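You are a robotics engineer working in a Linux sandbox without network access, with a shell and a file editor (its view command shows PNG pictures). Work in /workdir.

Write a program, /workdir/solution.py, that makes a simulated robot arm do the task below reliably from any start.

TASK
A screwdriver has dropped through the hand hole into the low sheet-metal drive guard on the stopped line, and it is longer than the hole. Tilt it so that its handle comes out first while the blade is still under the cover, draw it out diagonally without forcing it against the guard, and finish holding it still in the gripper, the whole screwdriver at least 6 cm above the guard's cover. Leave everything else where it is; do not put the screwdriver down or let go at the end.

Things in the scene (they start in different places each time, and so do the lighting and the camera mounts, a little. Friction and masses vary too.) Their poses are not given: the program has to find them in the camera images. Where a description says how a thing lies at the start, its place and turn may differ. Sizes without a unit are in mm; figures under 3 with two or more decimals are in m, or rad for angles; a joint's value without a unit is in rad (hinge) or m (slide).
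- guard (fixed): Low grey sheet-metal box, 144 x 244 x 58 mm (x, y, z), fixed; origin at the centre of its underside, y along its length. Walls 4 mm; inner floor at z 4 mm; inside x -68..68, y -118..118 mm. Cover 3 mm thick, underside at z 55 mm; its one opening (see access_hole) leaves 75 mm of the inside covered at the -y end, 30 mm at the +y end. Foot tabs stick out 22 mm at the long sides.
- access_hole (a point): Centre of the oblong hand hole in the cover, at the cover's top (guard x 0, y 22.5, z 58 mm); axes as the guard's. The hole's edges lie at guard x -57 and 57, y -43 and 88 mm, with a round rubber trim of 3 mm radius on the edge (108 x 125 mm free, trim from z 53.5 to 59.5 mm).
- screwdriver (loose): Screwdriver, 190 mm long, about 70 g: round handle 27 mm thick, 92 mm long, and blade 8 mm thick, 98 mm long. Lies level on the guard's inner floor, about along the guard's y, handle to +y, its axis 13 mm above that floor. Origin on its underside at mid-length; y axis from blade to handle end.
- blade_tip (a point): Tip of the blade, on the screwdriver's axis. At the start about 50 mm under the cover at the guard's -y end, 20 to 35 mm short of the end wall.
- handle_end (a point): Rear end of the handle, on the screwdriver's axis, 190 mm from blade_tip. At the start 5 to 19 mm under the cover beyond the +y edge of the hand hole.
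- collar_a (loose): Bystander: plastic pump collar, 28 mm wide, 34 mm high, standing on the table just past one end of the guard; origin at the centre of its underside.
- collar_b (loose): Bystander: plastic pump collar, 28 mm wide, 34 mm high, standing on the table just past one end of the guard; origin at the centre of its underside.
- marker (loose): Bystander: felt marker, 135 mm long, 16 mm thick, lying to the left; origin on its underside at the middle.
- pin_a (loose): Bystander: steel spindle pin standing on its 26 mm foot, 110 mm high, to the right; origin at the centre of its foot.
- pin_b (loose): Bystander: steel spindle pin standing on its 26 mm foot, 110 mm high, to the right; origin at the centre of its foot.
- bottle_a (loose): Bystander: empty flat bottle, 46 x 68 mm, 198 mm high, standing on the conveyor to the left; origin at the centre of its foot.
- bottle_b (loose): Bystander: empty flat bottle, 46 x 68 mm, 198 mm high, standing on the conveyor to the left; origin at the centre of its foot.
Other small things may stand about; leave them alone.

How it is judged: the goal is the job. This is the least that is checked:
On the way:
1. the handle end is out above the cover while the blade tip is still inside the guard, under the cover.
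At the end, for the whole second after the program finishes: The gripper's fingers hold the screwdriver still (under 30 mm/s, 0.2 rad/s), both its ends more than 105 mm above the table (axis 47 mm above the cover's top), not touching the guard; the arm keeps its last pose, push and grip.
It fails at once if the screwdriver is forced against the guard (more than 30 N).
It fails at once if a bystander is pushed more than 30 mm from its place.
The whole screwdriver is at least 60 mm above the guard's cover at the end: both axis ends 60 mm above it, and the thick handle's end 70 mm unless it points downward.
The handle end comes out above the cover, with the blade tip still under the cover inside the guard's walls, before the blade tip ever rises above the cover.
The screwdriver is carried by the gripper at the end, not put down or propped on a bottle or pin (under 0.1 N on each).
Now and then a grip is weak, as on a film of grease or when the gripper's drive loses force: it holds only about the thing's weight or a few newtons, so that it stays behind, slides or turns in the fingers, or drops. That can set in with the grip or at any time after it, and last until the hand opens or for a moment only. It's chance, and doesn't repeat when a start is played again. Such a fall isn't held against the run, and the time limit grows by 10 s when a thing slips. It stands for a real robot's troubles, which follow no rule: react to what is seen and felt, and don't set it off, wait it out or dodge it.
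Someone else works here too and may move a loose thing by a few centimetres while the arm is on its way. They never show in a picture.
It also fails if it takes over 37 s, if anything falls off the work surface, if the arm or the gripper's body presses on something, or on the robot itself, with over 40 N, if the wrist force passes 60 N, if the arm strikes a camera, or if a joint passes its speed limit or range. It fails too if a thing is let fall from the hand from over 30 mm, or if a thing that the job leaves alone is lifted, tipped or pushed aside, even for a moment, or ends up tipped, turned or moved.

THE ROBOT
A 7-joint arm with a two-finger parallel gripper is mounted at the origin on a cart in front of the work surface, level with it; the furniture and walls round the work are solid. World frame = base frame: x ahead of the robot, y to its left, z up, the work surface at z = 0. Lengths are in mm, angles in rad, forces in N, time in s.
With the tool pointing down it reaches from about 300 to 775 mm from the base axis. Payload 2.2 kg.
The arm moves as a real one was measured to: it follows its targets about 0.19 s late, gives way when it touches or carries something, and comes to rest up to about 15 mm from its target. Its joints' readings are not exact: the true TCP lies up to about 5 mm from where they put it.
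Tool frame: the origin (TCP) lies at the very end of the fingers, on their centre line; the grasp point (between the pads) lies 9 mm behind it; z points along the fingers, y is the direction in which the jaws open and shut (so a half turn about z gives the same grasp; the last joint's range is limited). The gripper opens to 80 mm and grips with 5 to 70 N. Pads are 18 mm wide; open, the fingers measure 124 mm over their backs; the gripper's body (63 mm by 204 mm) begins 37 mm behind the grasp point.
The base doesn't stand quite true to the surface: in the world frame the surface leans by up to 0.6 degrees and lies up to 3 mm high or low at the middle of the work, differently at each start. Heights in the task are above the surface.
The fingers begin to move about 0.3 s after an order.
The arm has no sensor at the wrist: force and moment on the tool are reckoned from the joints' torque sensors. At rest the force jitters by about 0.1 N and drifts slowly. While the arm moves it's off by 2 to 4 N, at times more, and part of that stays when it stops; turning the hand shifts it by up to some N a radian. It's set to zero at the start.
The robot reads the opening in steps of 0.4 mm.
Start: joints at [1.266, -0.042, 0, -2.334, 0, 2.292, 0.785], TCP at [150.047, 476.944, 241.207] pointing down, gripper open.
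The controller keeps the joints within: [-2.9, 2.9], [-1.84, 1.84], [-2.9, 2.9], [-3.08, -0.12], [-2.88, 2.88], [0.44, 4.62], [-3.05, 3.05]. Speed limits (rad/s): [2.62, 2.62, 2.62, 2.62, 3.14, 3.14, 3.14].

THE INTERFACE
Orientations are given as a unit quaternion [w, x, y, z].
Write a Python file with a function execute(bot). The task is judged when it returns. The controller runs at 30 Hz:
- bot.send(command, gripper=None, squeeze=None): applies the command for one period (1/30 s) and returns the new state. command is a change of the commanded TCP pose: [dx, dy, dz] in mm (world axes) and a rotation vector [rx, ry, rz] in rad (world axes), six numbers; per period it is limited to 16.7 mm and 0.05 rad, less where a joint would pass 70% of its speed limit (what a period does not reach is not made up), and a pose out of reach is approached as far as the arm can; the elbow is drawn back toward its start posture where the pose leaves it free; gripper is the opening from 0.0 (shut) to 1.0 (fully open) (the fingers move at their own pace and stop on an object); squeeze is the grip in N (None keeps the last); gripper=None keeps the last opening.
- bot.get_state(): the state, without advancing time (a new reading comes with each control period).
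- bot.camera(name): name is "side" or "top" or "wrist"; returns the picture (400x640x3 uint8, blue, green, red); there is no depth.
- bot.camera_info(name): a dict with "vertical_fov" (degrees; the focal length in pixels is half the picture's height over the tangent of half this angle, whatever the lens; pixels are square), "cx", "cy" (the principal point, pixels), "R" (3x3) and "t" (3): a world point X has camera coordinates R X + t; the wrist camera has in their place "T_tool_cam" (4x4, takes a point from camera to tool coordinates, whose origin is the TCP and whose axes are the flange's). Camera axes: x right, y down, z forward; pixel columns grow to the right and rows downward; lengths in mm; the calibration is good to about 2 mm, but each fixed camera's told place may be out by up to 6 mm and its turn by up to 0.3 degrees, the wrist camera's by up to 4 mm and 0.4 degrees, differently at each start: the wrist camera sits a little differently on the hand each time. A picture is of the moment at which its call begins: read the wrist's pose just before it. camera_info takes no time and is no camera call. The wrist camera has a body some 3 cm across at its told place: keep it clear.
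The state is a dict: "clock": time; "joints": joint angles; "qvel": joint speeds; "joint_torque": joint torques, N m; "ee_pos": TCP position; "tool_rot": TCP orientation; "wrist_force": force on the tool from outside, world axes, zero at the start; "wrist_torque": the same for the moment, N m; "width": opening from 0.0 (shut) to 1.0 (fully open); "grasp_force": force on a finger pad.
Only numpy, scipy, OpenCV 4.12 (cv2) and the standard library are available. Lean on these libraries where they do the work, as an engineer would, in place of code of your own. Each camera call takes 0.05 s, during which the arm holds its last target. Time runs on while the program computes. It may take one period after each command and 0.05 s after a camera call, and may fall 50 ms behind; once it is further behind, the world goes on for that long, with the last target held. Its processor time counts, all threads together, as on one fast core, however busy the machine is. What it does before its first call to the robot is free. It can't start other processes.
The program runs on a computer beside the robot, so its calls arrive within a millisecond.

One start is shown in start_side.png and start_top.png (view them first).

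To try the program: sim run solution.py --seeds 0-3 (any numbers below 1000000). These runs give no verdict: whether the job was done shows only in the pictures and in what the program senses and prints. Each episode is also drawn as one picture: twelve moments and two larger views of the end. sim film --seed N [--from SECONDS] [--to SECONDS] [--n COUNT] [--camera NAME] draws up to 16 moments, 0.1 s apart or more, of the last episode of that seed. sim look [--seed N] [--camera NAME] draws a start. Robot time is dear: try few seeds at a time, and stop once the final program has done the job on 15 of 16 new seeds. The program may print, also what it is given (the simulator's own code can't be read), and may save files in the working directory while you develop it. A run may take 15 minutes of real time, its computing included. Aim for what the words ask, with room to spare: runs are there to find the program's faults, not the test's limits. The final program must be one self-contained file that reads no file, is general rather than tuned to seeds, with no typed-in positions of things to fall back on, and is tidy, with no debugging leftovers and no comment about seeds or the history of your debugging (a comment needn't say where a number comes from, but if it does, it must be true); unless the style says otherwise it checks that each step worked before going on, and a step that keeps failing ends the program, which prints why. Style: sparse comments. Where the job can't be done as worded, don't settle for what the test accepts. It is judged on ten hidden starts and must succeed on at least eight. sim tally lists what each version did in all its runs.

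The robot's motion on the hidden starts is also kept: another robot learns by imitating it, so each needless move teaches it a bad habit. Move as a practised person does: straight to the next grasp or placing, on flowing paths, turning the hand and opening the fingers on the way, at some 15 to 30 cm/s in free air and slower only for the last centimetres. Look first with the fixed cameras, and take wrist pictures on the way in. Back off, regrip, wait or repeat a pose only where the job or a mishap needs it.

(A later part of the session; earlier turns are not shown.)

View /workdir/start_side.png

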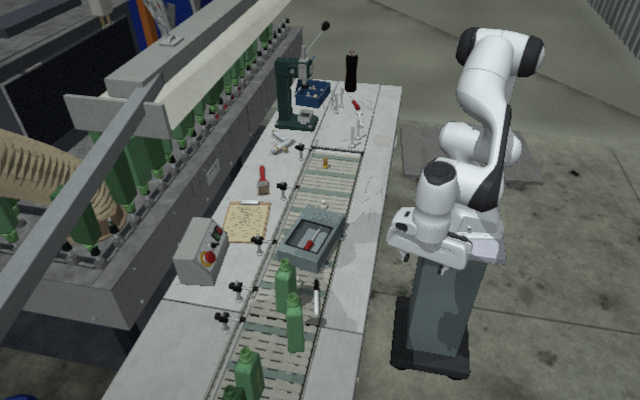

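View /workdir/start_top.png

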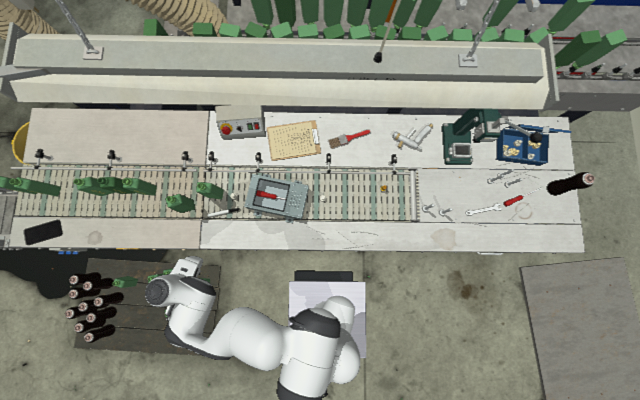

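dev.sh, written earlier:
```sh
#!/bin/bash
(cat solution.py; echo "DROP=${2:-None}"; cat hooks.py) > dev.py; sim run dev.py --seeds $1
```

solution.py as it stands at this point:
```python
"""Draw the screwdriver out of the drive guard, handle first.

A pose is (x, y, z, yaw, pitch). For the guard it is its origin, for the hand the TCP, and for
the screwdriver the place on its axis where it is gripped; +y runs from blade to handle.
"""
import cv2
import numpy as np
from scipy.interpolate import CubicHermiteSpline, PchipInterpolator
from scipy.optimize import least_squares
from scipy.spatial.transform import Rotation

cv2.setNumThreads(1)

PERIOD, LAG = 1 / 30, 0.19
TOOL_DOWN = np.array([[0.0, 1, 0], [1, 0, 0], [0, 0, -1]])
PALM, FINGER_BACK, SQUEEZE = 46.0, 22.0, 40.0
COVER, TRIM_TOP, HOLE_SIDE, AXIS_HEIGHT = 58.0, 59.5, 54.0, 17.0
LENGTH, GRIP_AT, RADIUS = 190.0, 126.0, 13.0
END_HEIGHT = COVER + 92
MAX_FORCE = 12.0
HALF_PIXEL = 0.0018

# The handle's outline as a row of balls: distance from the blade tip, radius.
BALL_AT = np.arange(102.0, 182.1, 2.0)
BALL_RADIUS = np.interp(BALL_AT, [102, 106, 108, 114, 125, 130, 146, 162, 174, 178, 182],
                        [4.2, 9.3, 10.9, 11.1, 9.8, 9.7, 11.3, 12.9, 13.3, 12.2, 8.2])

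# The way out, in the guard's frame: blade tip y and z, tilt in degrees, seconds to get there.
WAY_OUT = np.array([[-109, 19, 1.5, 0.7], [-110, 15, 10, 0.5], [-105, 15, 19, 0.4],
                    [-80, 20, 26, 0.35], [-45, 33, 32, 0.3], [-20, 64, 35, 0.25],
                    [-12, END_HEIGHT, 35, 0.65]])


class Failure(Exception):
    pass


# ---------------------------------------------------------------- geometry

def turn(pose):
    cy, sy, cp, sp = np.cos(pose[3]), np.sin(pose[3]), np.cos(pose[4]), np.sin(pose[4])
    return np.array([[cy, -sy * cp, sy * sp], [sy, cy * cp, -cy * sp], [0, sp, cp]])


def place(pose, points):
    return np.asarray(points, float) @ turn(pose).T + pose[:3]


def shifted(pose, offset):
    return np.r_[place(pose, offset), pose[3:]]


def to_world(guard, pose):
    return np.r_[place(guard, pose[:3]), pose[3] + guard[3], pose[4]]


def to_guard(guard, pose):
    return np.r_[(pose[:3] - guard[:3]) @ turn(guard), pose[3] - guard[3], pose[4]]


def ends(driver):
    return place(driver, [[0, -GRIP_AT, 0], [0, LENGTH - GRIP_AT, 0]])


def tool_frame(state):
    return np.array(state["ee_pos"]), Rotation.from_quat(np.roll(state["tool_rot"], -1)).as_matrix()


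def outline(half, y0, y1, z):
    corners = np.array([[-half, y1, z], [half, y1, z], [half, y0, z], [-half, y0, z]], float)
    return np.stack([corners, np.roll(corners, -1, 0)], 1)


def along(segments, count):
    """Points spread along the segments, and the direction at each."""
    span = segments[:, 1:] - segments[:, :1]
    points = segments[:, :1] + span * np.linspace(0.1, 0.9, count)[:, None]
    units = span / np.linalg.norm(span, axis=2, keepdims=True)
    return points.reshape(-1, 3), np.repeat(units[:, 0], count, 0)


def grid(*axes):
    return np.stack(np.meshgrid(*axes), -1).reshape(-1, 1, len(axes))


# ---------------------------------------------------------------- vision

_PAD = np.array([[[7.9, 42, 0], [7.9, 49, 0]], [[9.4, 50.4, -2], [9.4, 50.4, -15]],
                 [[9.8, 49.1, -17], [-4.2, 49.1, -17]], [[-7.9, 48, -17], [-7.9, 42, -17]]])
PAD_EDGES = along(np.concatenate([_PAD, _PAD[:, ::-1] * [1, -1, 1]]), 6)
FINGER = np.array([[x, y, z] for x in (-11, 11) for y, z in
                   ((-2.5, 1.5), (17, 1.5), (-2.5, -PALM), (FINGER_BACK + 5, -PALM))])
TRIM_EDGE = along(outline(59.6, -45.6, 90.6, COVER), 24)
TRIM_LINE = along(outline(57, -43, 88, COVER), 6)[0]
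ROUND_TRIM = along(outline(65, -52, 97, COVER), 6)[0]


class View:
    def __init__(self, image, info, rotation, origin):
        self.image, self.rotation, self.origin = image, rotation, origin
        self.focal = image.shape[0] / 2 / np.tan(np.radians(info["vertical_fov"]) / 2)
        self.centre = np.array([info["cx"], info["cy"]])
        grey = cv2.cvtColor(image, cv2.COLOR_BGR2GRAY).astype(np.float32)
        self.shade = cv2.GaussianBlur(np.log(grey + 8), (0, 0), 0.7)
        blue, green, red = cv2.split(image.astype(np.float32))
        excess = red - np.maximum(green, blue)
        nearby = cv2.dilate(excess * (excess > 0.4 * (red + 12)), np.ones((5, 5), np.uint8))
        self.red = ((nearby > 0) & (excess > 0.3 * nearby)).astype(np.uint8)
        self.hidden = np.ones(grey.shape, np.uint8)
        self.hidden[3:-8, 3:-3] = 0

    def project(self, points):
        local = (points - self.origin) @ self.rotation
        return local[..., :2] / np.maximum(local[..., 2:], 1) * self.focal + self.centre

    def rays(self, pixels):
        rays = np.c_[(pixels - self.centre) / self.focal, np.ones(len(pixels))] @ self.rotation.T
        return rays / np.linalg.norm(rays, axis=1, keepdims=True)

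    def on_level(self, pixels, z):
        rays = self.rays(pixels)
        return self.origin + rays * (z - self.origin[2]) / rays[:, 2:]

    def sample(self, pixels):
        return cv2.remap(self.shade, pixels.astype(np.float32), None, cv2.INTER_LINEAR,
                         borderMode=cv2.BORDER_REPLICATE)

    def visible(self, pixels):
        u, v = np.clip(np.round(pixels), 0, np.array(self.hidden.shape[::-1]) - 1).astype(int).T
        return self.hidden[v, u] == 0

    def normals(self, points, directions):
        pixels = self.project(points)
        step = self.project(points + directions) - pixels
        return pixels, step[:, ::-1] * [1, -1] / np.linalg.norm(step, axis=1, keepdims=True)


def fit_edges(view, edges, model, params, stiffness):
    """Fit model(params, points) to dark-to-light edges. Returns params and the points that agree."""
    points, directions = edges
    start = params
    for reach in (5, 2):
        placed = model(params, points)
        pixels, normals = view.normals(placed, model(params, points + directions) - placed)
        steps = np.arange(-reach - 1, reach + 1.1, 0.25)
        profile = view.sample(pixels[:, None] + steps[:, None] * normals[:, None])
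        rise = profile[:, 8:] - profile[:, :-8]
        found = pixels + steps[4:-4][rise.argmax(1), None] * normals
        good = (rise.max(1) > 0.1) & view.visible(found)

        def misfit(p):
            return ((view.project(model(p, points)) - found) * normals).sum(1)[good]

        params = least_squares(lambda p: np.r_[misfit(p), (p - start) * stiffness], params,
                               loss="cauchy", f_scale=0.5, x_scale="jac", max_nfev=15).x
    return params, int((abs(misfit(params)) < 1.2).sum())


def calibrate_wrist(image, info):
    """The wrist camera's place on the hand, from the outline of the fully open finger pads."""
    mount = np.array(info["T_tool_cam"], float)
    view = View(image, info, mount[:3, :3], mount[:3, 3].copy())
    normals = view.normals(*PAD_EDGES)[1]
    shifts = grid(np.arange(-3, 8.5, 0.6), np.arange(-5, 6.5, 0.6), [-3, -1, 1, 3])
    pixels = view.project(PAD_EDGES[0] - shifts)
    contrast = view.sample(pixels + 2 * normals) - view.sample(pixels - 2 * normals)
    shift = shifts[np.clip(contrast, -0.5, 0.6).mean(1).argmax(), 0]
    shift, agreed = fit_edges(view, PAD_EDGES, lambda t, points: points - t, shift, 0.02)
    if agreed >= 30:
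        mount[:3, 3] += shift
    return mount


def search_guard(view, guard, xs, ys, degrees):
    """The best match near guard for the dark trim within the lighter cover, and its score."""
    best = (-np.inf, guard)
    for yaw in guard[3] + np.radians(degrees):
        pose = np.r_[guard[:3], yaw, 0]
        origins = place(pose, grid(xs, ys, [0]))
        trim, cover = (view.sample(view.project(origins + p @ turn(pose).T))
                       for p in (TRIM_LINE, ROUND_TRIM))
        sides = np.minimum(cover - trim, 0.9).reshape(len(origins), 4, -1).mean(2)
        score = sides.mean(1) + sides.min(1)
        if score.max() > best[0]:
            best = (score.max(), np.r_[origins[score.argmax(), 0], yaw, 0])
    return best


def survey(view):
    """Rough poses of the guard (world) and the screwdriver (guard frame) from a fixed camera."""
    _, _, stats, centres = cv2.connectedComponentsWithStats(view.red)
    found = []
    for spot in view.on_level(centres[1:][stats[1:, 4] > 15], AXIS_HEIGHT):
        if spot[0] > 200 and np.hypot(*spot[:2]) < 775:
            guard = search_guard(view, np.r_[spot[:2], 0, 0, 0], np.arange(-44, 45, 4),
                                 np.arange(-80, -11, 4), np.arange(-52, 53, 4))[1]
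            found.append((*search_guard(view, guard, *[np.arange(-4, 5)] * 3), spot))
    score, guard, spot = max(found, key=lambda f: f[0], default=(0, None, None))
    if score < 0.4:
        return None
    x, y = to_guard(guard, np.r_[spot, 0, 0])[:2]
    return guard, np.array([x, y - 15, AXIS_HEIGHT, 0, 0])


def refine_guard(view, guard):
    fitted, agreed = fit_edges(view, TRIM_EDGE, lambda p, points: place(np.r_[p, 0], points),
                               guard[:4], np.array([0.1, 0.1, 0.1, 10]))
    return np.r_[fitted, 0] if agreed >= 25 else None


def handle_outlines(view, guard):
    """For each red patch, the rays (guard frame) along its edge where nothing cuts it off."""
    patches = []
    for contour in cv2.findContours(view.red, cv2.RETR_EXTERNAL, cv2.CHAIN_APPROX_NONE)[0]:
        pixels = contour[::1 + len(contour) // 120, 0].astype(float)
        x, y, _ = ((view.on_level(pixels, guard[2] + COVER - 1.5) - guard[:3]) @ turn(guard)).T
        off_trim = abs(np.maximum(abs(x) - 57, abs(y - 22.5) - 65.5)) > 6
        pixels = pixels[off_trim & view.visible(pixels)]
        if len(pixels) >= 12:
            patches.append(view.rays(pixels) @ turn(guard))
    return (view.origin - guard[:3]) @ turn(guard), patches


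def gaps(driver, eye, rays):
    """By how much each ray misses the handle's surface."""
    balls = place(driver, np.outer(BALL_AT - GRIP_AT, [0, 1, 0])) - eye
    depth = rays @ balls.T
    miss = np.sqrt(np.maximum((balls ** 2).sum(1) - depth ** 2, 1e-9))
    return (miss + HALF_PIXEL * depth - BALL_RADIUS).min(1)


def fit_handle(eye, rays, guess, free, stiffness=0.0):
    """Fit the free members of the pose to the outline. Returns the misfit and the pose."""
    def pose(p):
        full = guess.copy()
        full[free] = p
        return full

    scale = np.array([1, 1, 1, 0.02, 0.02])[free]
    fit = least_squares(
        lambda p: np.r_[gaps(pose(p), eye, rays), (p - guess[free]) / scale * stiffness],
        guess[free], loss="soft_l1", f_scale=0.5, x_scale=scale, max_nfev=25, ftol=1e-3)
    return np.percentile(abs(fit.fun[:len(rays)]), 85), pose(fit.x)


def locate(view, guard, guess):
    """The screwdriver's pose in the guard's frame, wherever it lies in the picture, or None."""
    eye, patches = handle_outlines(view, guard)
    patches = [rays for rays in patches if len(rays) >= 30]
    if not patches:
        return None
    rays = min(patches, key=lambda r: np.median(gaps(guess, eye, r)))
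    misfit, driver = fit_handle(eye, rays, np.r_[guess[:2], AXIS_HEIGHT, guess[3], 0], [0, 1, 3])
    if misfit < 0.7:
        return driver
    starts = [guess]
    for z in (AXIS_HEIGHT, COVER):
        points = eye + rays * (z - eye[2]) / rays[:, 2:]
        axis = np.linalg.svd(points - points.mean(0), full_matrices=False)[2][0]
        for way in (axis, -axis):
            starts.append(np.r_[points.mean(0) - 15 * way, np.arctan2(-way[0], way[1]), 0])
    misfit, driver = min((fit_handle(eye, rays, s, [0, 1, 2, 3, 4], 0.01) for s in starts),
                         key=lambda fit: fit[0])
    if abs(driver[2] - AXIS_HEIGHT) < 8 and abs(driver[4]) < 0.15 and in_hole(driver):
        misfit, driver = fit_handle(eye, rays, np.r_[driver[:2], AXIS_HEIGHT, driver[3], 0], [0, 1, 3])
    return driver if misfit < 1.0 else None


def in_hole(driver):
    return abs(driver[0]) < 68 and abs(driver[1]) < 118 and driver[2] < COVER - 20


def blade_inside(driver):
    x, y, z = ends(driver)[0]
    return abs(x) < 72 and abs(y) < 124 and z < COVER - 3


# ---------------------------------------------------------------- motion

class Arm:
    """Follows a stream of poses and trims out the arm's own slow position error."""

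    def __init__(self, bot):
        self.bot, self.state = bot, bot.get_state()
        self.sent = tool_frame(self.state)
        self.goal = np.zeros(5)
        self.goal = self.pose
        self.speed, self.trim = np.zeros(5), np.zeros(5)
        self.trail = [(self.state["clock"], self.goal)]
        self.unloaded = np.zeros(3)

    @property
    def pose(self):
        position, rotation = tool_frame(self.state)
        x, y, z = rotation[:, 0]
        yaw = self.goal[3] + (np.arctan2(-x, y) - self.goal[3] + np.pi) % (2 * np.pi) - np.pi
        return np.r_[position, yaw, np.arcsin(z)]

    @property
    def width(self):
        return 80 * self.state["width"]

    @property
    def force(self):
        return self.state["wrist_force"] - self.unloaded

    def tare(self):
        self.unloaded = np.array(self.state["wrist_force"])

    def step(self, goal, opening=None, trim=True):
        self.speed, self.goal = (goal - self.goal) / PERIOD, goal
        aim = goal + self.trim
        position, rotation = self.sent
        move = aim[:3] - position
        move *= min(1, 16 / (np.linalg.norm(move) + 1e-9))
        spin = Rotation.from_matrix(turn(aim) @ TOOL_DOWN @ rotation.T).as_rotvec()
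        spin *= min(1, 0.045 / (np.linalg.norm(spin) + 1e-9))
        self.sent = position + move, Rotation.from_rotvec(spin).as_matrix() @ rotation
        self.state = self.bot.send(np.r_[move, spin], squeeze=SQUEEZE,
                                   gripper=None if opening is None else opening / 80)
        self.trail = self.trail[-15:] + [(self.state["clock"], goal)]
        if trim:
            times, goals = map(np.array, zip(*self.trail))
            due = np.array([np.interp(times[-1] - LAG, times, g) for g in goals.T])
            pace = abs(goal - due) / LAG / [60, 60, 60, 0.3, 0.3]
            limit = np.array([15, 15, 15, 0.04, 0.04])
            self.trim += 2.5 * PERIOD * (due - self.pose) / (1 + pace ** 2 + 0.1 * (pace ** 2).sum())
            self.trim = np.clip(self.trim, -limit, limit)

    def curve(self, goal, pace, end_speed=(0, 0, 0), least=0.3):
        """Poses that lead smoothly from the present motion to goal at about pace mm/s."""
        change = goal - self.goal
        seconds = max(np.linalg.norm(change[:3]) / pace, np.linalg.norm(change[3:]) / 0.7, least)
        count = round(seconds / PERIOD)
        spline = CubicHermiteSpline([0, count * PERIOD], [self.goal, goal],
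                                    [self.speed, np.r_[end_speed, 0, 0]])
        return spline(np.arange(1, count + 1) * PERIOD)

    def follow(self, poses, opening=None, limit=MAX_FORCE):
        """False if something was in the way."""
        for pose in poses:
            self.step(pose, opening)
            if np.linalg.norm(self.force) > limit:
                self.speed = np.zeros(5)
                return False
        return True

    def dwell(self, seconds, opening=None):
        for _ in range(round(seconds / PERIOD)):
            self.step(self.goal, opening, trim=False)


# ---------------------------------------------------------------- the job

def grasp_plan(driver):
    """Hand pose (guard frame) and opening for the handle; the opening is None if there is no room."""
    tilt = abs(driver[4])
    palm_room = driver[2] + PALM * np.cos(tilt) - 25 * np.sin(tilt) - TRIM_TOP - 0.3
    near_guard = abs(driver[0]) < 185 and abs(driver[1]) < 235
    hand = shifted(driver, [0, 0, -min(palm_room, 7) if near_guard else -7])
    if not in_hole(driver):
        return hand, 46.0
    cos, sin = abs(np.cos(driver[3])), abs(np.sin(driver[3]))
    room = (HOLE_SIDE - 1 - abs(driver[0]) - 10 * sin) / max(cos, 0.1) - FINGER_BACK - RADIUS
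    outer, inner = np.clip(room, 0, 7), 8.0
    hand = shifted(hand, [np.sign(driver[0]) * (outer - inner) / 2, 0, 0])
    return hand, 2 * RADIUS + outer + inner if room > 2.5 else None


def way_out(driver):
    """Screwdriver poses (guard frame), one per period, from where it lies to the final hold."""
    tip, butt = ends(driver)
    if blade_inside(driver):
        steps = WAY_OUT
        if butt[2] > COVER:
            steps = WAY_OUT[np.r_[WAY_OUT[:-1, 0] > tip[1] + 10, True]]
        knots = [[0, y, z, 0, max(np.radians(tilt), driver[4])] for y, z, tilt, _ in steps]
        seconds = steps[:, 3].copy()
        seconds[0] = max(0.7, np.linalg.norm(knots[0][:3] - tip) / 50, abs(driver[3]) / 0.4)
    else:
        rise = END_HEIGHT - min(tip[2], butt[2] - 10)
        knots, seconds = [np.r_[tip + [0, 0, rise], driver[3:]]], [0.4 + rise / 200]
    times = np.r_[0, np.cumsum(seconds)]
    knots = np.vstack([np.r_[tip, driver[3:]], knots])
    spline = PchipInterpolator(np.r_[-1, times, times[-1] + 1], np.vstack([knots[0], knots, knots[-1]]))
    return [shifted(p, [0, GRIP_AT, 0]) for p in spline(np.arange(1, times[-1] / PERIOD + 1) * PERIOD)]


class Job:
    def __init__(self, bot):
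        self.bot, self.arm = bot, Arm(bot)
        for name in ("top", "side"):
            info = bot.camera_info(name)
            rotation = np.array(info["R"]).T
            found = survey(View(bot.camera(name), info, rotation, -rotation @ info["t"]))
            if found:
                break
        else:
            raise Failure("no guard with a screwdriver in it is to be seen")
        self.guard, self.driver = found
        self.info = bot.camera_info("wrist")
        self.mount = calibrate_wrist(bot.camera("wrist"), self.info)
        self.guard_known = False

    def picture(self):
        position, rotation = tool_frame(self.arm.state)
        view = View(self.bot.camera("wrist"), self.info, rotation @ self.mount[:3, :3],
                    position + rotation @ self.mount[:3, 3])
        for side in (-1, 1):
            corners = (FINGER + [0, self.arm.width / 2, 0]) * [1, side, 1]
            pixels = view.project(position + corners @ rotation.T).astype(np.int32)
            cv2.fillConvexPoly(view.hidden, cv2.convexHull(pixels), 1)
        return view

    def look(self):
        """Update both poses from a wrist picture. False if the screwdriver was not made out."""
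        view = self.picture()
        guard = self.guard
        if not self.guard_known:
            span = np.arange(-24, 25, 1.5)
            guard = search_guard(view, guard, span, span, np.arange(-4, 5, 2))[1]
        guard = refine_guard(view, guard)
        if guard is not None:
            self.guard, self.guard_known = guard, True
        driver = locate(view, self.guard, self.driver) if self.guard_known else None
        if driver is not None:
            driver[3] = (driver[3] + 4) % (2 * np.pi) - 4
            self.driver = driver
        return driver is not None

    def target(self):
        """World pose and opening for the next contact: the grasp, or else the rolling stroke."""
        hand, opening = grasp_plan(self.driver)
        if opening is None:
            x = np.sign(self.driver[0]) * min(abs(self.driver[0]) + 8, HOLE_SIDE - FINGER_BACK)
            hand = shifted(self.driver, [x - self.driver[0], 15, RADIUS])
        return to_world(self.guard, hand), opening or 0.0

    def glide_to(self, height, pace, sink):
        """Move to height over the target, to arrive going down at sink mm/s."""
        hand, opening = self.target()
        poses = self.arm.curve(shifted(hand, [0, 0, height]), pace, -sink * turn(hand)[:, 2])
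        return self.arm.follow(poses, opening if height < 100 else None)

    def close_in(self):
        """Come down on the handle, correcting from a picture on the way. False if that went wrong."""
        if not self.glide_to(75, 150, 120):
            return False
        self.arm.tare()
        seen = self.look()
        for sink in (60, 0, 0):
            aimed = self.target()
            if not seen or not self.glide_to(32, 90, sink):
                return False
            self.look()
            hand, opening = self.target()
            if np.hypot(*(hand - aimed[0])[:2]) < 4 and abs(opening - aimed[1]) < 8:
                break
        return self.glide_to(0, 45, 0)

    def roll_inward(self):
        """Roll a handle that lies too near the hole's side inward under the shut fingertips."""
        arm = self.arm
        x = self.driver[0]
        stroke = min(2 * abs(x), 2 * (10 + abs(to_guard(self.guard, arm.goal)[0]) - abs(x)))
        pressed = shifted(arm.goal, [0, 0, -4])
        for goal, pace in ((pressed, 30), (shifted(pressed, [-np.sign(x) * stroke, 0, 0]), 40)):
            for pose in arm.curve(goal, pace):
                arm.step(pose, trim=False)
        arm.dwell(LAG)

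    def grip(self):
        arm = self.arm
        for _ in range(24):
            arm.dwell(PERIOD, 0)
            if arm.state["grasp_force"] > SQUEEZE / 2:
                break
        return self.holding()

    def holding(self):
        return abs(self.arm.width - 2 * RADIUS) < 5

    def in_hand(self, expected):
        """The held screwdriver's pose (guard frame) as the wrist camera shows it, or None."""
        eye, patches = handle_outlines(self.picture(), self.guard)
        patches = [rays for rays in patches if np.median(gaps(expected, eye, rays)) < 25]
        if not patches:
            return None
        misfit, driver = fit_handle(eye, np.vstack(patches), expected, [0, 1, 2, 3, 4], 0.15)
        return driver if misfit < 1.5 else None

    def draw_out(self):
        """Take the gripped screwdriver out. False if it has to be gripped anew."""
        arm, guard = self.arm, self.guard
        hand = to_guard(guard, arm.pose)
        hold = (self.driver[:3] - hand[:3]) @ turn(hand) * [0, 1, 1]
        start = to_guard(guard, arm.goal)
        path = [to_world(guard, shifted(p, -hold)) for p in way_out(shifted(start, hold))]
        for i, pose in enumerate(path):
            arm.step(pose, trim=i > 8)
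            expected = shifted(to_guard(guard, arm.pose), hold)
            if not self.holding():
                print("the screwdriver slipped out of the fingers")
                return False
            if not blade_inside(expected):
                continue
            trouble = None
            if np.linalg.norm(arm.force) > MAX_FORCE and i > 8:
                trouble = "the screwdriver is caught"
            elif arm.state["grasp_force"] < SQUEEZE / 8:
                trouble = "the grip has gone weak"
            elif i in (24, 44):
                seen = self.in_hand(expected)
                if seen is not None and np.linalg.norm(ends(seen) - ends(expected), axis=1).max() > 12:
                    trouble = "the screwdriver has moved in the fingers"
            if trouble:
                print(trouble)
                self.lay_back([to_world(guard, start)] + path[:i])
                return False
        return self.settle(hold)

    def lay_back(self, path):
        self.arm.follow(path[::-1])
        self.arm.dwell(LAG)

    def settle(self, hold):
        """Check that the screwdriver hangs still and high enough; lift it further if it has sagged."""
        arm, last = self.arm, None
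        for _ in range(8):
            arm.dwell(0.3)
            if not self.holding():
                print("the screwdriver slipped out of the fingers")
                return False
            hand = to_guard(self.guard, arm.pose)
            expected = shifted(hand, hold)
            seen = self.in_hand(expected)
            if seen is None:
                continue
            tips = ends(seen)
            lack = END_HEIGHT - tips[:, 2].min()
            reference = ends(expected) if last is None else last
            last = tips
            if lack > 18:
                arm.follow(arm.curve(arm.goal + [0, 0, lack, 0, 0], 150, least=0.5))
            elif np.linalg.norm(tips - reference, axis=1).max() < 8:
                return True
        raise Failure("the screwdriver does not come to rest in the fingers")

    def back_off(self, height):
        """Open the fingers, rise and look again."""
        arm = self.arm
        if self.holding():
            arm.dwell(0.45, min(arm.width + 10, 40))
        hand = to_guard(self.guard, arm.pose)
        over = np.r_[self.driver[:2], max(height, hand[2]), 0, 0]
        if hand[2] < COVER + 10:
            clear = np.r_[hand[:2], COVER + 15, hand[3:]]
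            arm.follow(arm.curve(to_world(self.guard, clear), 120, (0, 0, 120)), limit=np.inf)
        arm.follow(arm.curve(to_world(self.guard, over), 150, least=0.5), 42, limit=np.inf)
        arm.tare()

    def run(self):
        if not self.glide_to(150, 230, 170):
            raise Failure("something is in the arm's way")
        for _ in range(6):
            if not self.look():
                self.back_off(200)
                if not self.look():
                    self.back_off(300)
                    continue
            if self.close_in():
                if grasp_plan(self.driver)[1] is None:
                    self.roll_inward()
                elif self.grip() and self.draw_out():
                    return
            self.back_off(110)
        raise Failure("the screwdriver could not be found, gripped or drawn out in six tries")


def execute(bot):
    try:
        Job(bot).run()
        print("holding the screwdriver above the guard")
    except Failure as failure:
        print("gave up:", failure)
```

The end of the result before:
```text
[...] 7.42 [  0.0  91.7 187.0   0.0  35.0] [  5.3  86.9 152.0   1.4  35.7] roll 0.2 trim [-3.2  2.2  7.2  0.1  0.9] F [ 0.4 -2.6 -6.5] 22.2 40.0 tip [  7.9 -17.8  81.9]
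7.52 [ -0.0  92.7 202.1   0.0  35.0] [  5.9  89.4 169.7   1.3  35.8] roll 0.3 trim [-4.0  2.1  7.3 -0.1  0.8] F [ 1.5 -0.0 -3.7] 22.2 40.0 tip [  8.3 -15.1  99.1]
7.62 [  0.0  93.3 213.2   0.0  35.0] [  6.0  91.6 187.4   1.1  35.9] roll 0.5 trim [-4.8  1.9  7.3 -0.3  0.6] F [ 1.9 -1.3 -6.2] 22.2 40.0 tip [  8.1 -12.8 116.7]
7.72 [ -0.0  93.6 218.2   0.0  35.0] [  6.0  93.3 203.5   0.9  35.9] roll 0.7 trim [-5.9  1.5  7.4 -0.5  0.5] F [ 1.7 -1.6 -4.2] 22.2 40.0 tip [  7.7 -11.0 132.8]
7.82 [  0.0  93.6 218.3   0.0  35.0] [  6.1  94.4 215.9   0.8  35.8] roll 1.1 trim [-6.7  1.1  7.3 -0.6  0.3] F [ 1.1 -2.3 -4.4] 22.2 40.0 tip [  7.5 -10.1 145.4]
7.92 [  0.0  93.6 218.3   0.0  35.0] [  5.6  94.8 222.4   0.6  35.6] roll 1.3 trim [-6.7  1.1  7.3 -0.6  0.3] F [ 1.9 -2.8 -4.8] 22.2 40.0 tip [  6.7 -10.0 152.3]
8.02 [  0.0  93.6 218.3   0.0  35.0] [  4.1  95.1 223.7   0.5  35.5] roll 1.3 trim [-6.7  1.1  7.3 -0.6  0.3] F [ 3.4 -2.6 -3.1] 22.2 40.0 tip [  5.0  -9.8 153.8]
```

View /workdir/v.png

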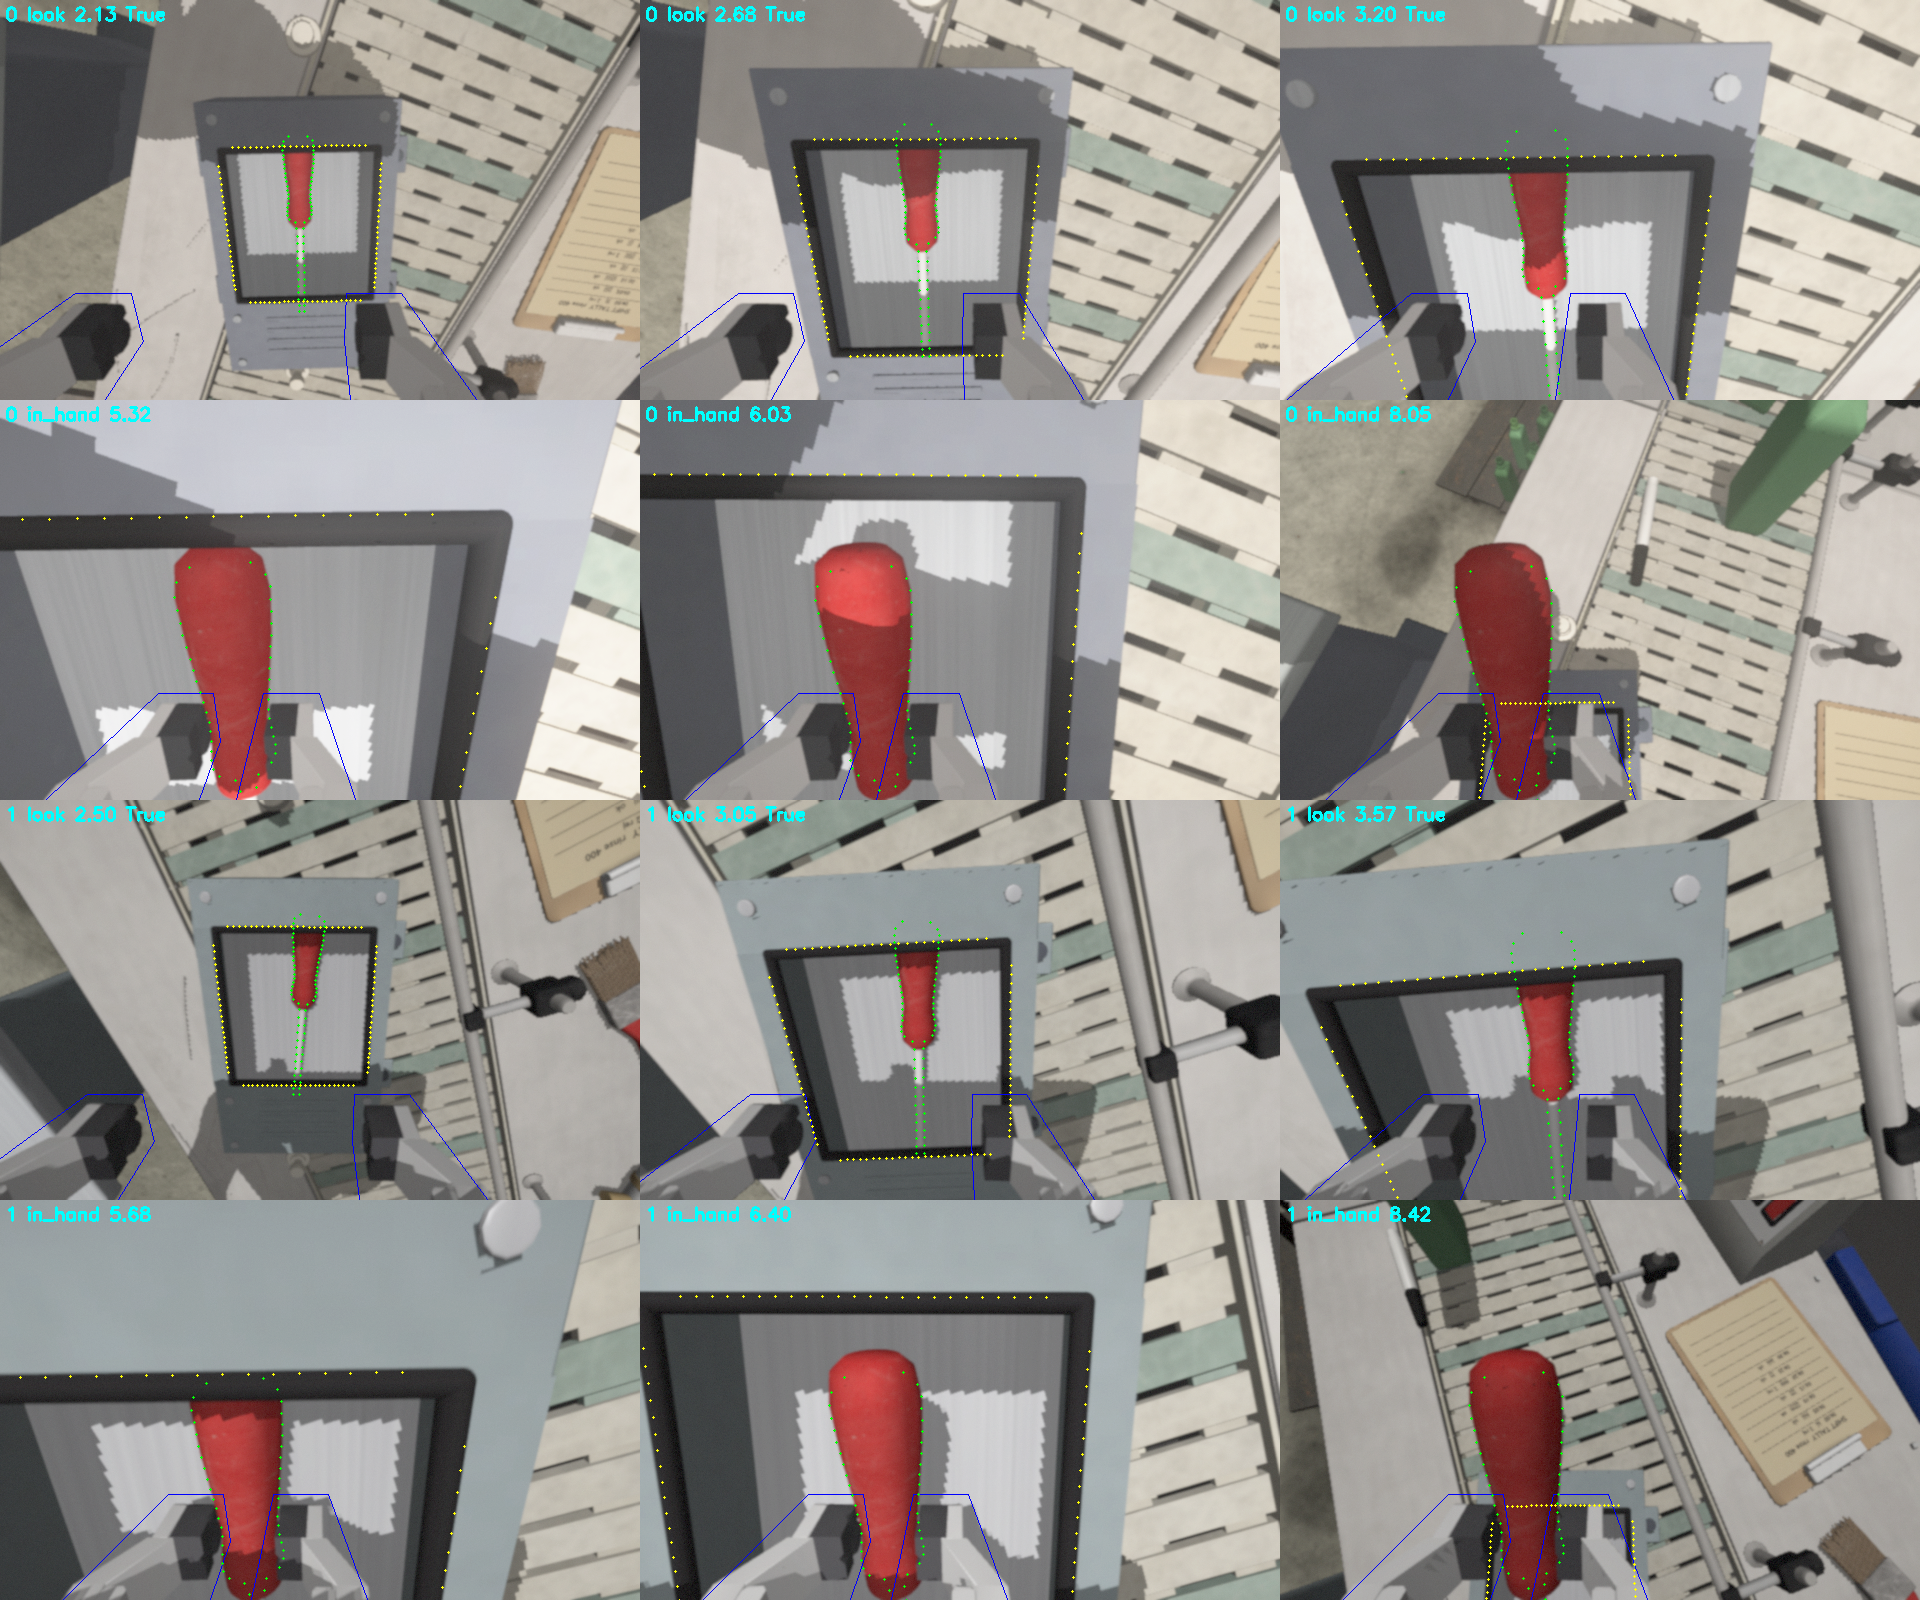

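```bash
cd /workdir; python3 - <<'E'
s=open('solution.py').read()
def rep(a,b):
    global s
    assert s.count(a)==1,a
    s=s.replace(a,b)
rep("1 / 30, 0.19","1 / 30, 0.24")
rep("190.0, 126.0, 13.0","190.0, 126.0, 11.2")
rep("MAX_FORCE = 12.0\n","MAX_FORCE = 15.0\nSTICTION = np.array([1.0, 1.0, 2.0, 0, 0])\n")
rep("[[-109, 19, 1.5, 0.7], [-110, 15, 10, 0.5], [-105, 15, 19, 0.4],\n                    [-80, 20,","[[-108, 20, 1.5, 0.7], [-109, 17, 10, 0.5], [-105, 16, 19, 0.4],\n                    [-80, 20,")
rep("self.speed, self.trim = np.zeros(5), np.zeros(5)","self.speed, self.trim, self.lead = np.zeros((3, 5))")
rep("""        self.speed, self.goal = (goal - self.goal) / PERIOD, goal
        aim = goal + self.trim""","""        self.lead = np.clip(self.lead + 2 * (goal - self.goal), -STICTION, STICTION)
        self.speed, self.goal = (goal - self.goal) / PERIOD, goal
        aim = goal + self.lead + self.trim""")
rep("- TRIM_TOP - 0.3","- TRIM_TOP")
rep("np.clip(room, 0, 7), 8.0","np.clip(room, 0, 8), 9.0")
rep("return abs(self.arm.width - 2 * RADIUS) < 5","return 17 < self.arm.width < 30")
rep("[x - self.driver[0], 15, RADIUS]","[x - self.driver[0], 10, RADIUS]")
rep("""            if not blade_inside(expected):
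                continue
            trouble = None
            if np.linalg.norm(arm.force) > MAX_FORCE and i > 8:
                trouble = "the screwdriver is caught"
            elif arm""","""            trouble = None
            if np.linalg.norm(arm.force) > MAX_FORCE and i > 8:
                trouble = "the screwdriver is caught"
            elif not blade_inside(expected):
                continue
            elif arm""")
rep("""                if seen is not None and np.linalg.norm(ends(seen) - ends(expected), axis=1).max() > 12:""","""                if seen is not None and moved(expected, seen):""")
rep("""def blade_inside(driver):""","""def moved(before, after):
    return np.linalg.norm(after[:3] - before[:3]) > 6.5 or abs(after[4] - before[4]) > 0.09


def blade_inside(driver):""")
rep("""        arm, last = self.arm, None
        for _ in range(8):
            arm.dwell(0.3)
""","""        arm = self.arm
        for _ in range(8):
            arm.dwell(0.4)
""")
rep("""            expected = shifted(hand, hold)
            seen = self.in_hand(expected)
            if seen is None:
                continue
            tips = ends(seen)
            lack = END_HEIGHT - tips[:, 2].min()
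            reference = ends(expected) if last is None else last
            last = tips
            if lack > 18:
                arm.follow(arm.curve(arm.goal + [0, 0, lack, 0, 0], 150, least=0.5))
            elif np.linalg.norm(tips - reference, axis=1).max() < 8:
                return True
""","""            expected = shifted(hand, hold) + [0, 0, 0, 0, droop]
            seen = self.in_hand(expected)
            if seen is None:
                continue
            hold, droop = (seen[:3] - hand[:3]) @ turn(hand), seen[4] - hand[4]
            lack = END_HEIGHT - ends(seen)[:, 2].min()
            if lack > 15:
                arm.follow(arm.curve(arm.goal + [0, 0, lack, 0, 0], 150, least=0.5))
            elif not moved(expected, seen) and abs(arm.state["qvel"]).max() < 0.06:
                return True
""")
rep("""        arm = self.arm
        for _ in range(8):""","""        arm, droop = self.arm, 0.0
        for _ in range(8):""")
open('solution.py','w').write(s)
E
./dev.sh 32-32; ./dev.sh 15-15; ./dev.sh 45-45
```

```text
seed 32: ran (16.4 s)
  peaks (forces smoothed over 0.04 s; joint_speed as a share of its limit): {'wrist_N': 5.55, 'joint_speed': 0.26}
  printed:
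    2.07 look True hand [-54.67  56.55 209.86   0.11  -0.24] g [496.28 104.33   1.02  -0.15   0.  ] d [-26.42  23.59  17.    -4.27   0.  ] cpu 0.065
    2.62 look True hand [-33.04  40.81 133.53  -2.28  -0.51] g [495.17 107.23   0.95  -0.15   0.  ] d [-26.26  23.79  17.    -4.18   0.  ] cpu 0.016
    3.13 look True hand [-32.05  34.34  77.61  -4.23  -0.25] g [494.97 109.77   1.84  -0.14   0.  ] d [-25.95  24.36  17.    -4.31   0.  ] cpu 0.018
    3.88 close_in True hand [-31.86  33.37  35.63  -4.38   0.03] w 0.4 gf 0.0 F [-0.55 -1.82  0.84]
    5.18 roll_inward None hand [ 6.49 31.85 30.13 -5.    1.31] w 0.4 gf 1.4 F [-1.83 -3.71  1.13]
    6.08 back_off None hand [-4.77 30.31 97.78 -1.31  0.76] 
    6.08 look True hand [-3.92 31.85 97.49 -1.44  0.76] g [493.98 108.36   2.12  -0.14   0.  ] d [-16.18  23.26  17.    -6.16   0.  ] cpu 0.020
    6.43 look True hand [-21.96  25.13 102.86  -1.97   0.34] g [494.8  108.65   3.06  -0.15   0.  ] d [-12.81  23.75  17.    -6.41   0.  ] cpu 0.018
    6.95 look True hand [-20.6   17.81  66.    -6.23  -0.71] g [496.19 109.64   1.72  -0.14   0.  ] d [-14.84  23.76  17.    -6.22   0.  ] cpu 0.017
    7.73 close_in True hand [-11.69  23.16  19.42  -6.49  -0.31] w 35.6 gf 0.0 F [ 0.61 -0.88  1.32]
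    8.23 grip True hand [-10.51  24.18  15.33  -6.59   0.  ] w 22.2 gf 39.9 F [-2.73 -0.64  3.1 ]
    9.07 in_hand  hand [ 1.24 19.31 19.94 -1.77  1.54] diff [ 1.04  2.34  1.75  1.46 -0.95] ends [6.15 2.56] cpu 0.011
    9.78 in_hand  hand [ 3.68 17.59 38.38  0.01 12.09] diff [ 1.05  1.98  2.28  1.33 -0.26] ends [5.19 2.87] cpu 0.010
    11.90 in_hand  hand [  1.67  90.78 220.8    0.85  34.5 ] diff [ 0.9   1.04  2.72  1.78 -0.65] ends [5.72 2.65] cpu 0.013
    12.35 in_hand  hand [  1.65  89.64 218.63   0.44  34.34] diff [ 0.07 -0.1   0.2   1.87 -0.25] ends [3.58 1.68] cpu 0.011
    12.80 in_hand  hand [  1.39  89.51 217.51   0.26  34.19] diff [ 0.1   0.   -0.04  2.07 -0.16] ends [3.93 1.85] cpu 0.010
    13.25 in_hand  hand [  1.26  89.38 217.52   0.17  34.08] diff [-0.07 -0.02  0.02  1.77  0.46] ends [3.33 1.8 ] cpu 0.010
    13.70 in_hand  hand [  1.15  89.26 217.48   0.09  34.  ] diff [ 0.07  0.01  0.16  1.94 -0.29] ends [3.72 1.75] cpu 0.008
    14.15 in_hand  hand [  1.06  89.17 217.46   0.02  33.92] diff [-0.15  0.18 -0.3   1.75  0.43] ends [3.33 1.78] cpu 0.008
    14.60 in_hand  hand [  0.98  89.09 217.45  -0.03  33.87] diff [ 0.19 -0.19  0.28  2.04 -0.54] ends [4.22 1.73] cpu 0.009
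    15.05 in_hand  hand [  0.91  89.03 217.45  -0.08  33.82] diff [-0.09  0.11 -0.03  1.89  0.1 ] ends [3.41 1.86] cpu 0.010
    gave up: the screwdriver does not come to rest in the fingers
    saved 2
seed 32 drawn, picture: /workdir/pics/film_8_32.png
1 run
seed 15: ran (13.12 s)
  peaks (forces smoothed over 0.04 s; joint_speed as a share of its limit): {'wrist_N': 2.3, 'joint_speed': 0.37}
  printed:
    2.37 look True hand [-35.25  43.65 201.     0.4    0.24] g [454.72  12.06  -3.13  -0.36   0.  ] d [-3.96 32.26 17.   19.36  0.  ] cpu 0.027
    2.95 look True hand [-11.31  32.32 119.91  12.63  -0.27] g [454.99  16.13  -3.07  -0.35   0.  ] d [-4.19 32.43 17.   19.41  0.  ] cpu 0.014
    3.47 look True hand [-4.16 31.37 63.9  20.19 -0.38] g [454.03  18.63  -2.3   -0.36   0.  ] d [-3.77 32.96 17.   19.8   0.  ] cpu 0.022
    4.22 close_in True hand [-2.47 32.1  20.44 20.1  -0.01] w 39.5 gf 0.0 F [-0.63 -0.67 -1.98]
    4.75 grip True hand [-1.79 33.61 15.18 19.89  0.45] w 22.2 gf 40.0 F [ 0.04 -1.48 -1.63]
    5.58 in_hand  hand [ 3.15 24.78 15.47  5.98  0.54] diff [ 0.57 -0.96 -0.25  0.27 -0.46] ends [1.66 1.28] cpu 0.009
    6.30 in_hand  hand [-0.66 19.95 29.97 -0.93  7.72] diff [ 1.79  3.84  3.46  1.13 -1.86] ends [9.27 4.36] cpu 0.009
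    8.62 in_hand  hand [  0.92  92.06 222.19   0.39  35.25] diff [ 0.84  0.99  2.85 -0.58  1.16] ends [2.61 4.14] cpu 0.018
    9.07 in_hand  hand [  0.21  91.02 222.03   0.31  35.24] diff [ 0.04  0.07  0.01 -0.48 -0.08] ends [0.81 0.49] cpu 0.011
    9.52 in_hand  hand [ -0.3   91.06 222.38   0.32  35.28] diff [ 0.09 -0.12  0.13 -0.38 -0.31] ends [1.04 0.46] cpu 0.008
    9.97 in_hand  hand [ -0.7   91.08 222.64   0.32  35.31] diff [-0.01 -0.05 -0.04 -0.35 -0.17] ends [0.73 0.37] cpu 0.010
    10.42 in_hand  hand [ -1.02  91.11 222.83   0.31  35.34] diff [ 0.06 -0.04 -0.03 -0.18 -0.03] ends [0.27 0.23] cpu 0.010
    10.87 in_hand  hand [ -1.28  91.14 222.97   0.31  35.37] diff [-0.29  1.28 -1.25 -1.    3.12] ends [8.88 1.84] cpu 0.009
    11.32 in_hand  hand [ -1.49  91.17 223.07   0.31  35.4 ] diff [-0.19  0.26 -0.38 -1.29  0.5 ] ends [2.86 0.93] cpu 0.012
    11.77 in_hand  hand [ -1.67  91.21 223.15   0.31  35.42] diff [ 0.45 -1.3   1.42 -0.45 -2.84] ends [8.18 1.52] cpu 0.014
    gave up: the screwdriver does not come to rest in the fingers
    saved 3
seed 15 drawn, picture: /workdir/pics/film_9_15.png
1 run
seed 45: ran (18.9 s)
  peaks (forces smoothed over 0.04 s; joint_speed as a share of its limit): {'wrist_N': 9.77, 'joint_speed': 0.33}
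  printed:
    2.30 look True hand [ 18.63  50.28 207.13  -1.45  -0.03] g [437.51  35.49   4.29   0.25   0.  ] d [21.49 27.65 17.    0.16  0.  ] cpu 0.029
    2.82 look True hand [ 29.56  38.95 135.32  -0.17  -0.4 ] g [437.11  38.18   4.77   0.25   0.  ] d [21.64 28.12 17.    0.21  0.  ] cpu 0.016
    3.33 look True hand [26.5  37.88 78.07  0.22 -0.22] g [437.03  39.93   4.76   0.25   0.  ] d [21.8  28.7  17.    0.45  0.  ] cpu 0.016
    4.08 close_in True hand [29.73 37.81 35.27  0.43 -0.04] w 0.4 gf 0.0 F [-1.23 -0.85 -0.49]
    5.52 roll_inward None hand [ 5.16 37.85 26.53  0.61  0.65] w 0.4 gf 2.0 F [0.3  1.42 3.5 ]
    6.45 back_off None hand [ 17.83  30.89 100.52   0.34   0.46] 
    6.45 look True hand [ 17.98  31.47 100.76   0.28   0.46] g [437.07  39.32   4.52   0.25   0.  ] d [ 9.73 26.57 17.    2.24  0.  ] cpu 0.018
    6.80 look True hand [ 12.4   28.29 104.1    0.3    0.2 ] g [437.13  39.1    4.64   0.25   0.  ] d [ 9.7  26.78 17.    2.46  0.  ] cpu 0.015
    7.32 look True hand [-0.47 26.44 64.7   1.76 -0.36] g [437.23  40.16   4.4    0.26   0.  ] d [ 9.69 26.88 17.    2.27  0.  ] cpu 0.014
    8.03 close_in False hand [ 9.86 26.8  22.11  2.57 -0.26] w 39.5 gf 7.2 F [-11.95  -2.23  11.85]
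    9.03 back_off None hand [20.92 27.44 99.56  1.45  0.57] 
    9.03 look True hand [21.23 28.45 99.25  1.58  0.57] g [437.11  39.14   4.7    0.25   0.  ] d [ 9.72 26.71 17.    2.43  0.  ] cpu 0.020
    9.38 look True hand [  6.78  28.36 102.48   1.17   0.35] g [437.17  39.08   4.47   0.25   0.  ] d [ 9.62 26.68 17.    2.36  0.  ] cpu 0.015
    9.90 look True hand [-1.88 24.81 64.86  1.4  -0.18] g [437.23  40.08   4.4    0.26   0.  ] d [ 9.65 27.05 17.    2.35  0.  ] cpu 0.016
    10.65 close_in True hand [ 9.17 27.69 20.59  2.44 -0.21] w 39.5 gf 0.6 F [-1.37 -0.28 -0.39]
    11.18 grip True hand [10.69 27.17 15.22  2.48 -0.1 ] w 21.9 gf 40.0 F [-1.58  1.01 -0.41]
    12.02 in_hand  hand [ 6.45 16.67 16.08  0.68  0.95] diff [ 0.97  1.75  0.24  0.49 -0.76] ends [3.3 1.9] cpu 0.012
    12.73 in_hand  hand [-3.02 12.78 39.78 -0.16 11.61] diff [ 0.89  1.55  0.6   0.15 -0.05] ends [2.07 1.8 ] cpu 0.013
    14.85 in_hand  hand [  3.57  92.62 222.95   0.47  35.2 ] diff [ 1.06  1.26  1.26  0.63 -0.03] ends [2.84 1.84] cpu 0.015
    15.30 in_hand  hand [  2.57  93.01 223.08   0.35  35.49] diff [-0.05 -0.05 -0.03  0.49  0.03] ends [0.84 0.5 ] cpu 0.012
    15.75 in_hand  hand [  2.1   93.25 223.54   0.35  35.58] diff [-0.02 -0.03  0.    0.45 -0.05] ends [0.81 0.43] cpu 0.012
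    16.20 in_hand  hand [  1.71  93.42 223.88   0.34  35.66] diff [ 0.04  0.03  0.09  0.55 -0.07] ends [1.04 0.47] cpu 0.011
    16.65 in_hand  hand [  1.39  93.57 224.14   0.34  35.73] diff [ 0.01  0.03 -0.11  0.59 -0.06] ends [1.08 0.56] cpu 0.010
    17.10 in_hand  hand [  1.13  93.69 224.35   0.34  35.78] diff [ 0.01  0.08 -0.04  0.58  0.19] ends [1.15 0.54] cpu 0.007
    17.55 in_hand  hand [  0.92  93.79 224.51   0.33  35.83] diff [-0.04 -0.11  0.06  0.49 -0.11] ends [0.9  0.49] cpu 0.010
    17.55 settle True hand [  0.92  93.79 224.51   0.33  35.83] w 21.9 gf 39.9 F [-0.4  -2.43 -2.2 ]
    17.55 draw_out True hand [  0.92  93.79 224.51   0.33  35.83] 
    holding the screwdriver above the guard
    saved 4
seed 45 drawn, picture: /workdir/pics/film_10_45.png
1 run
```

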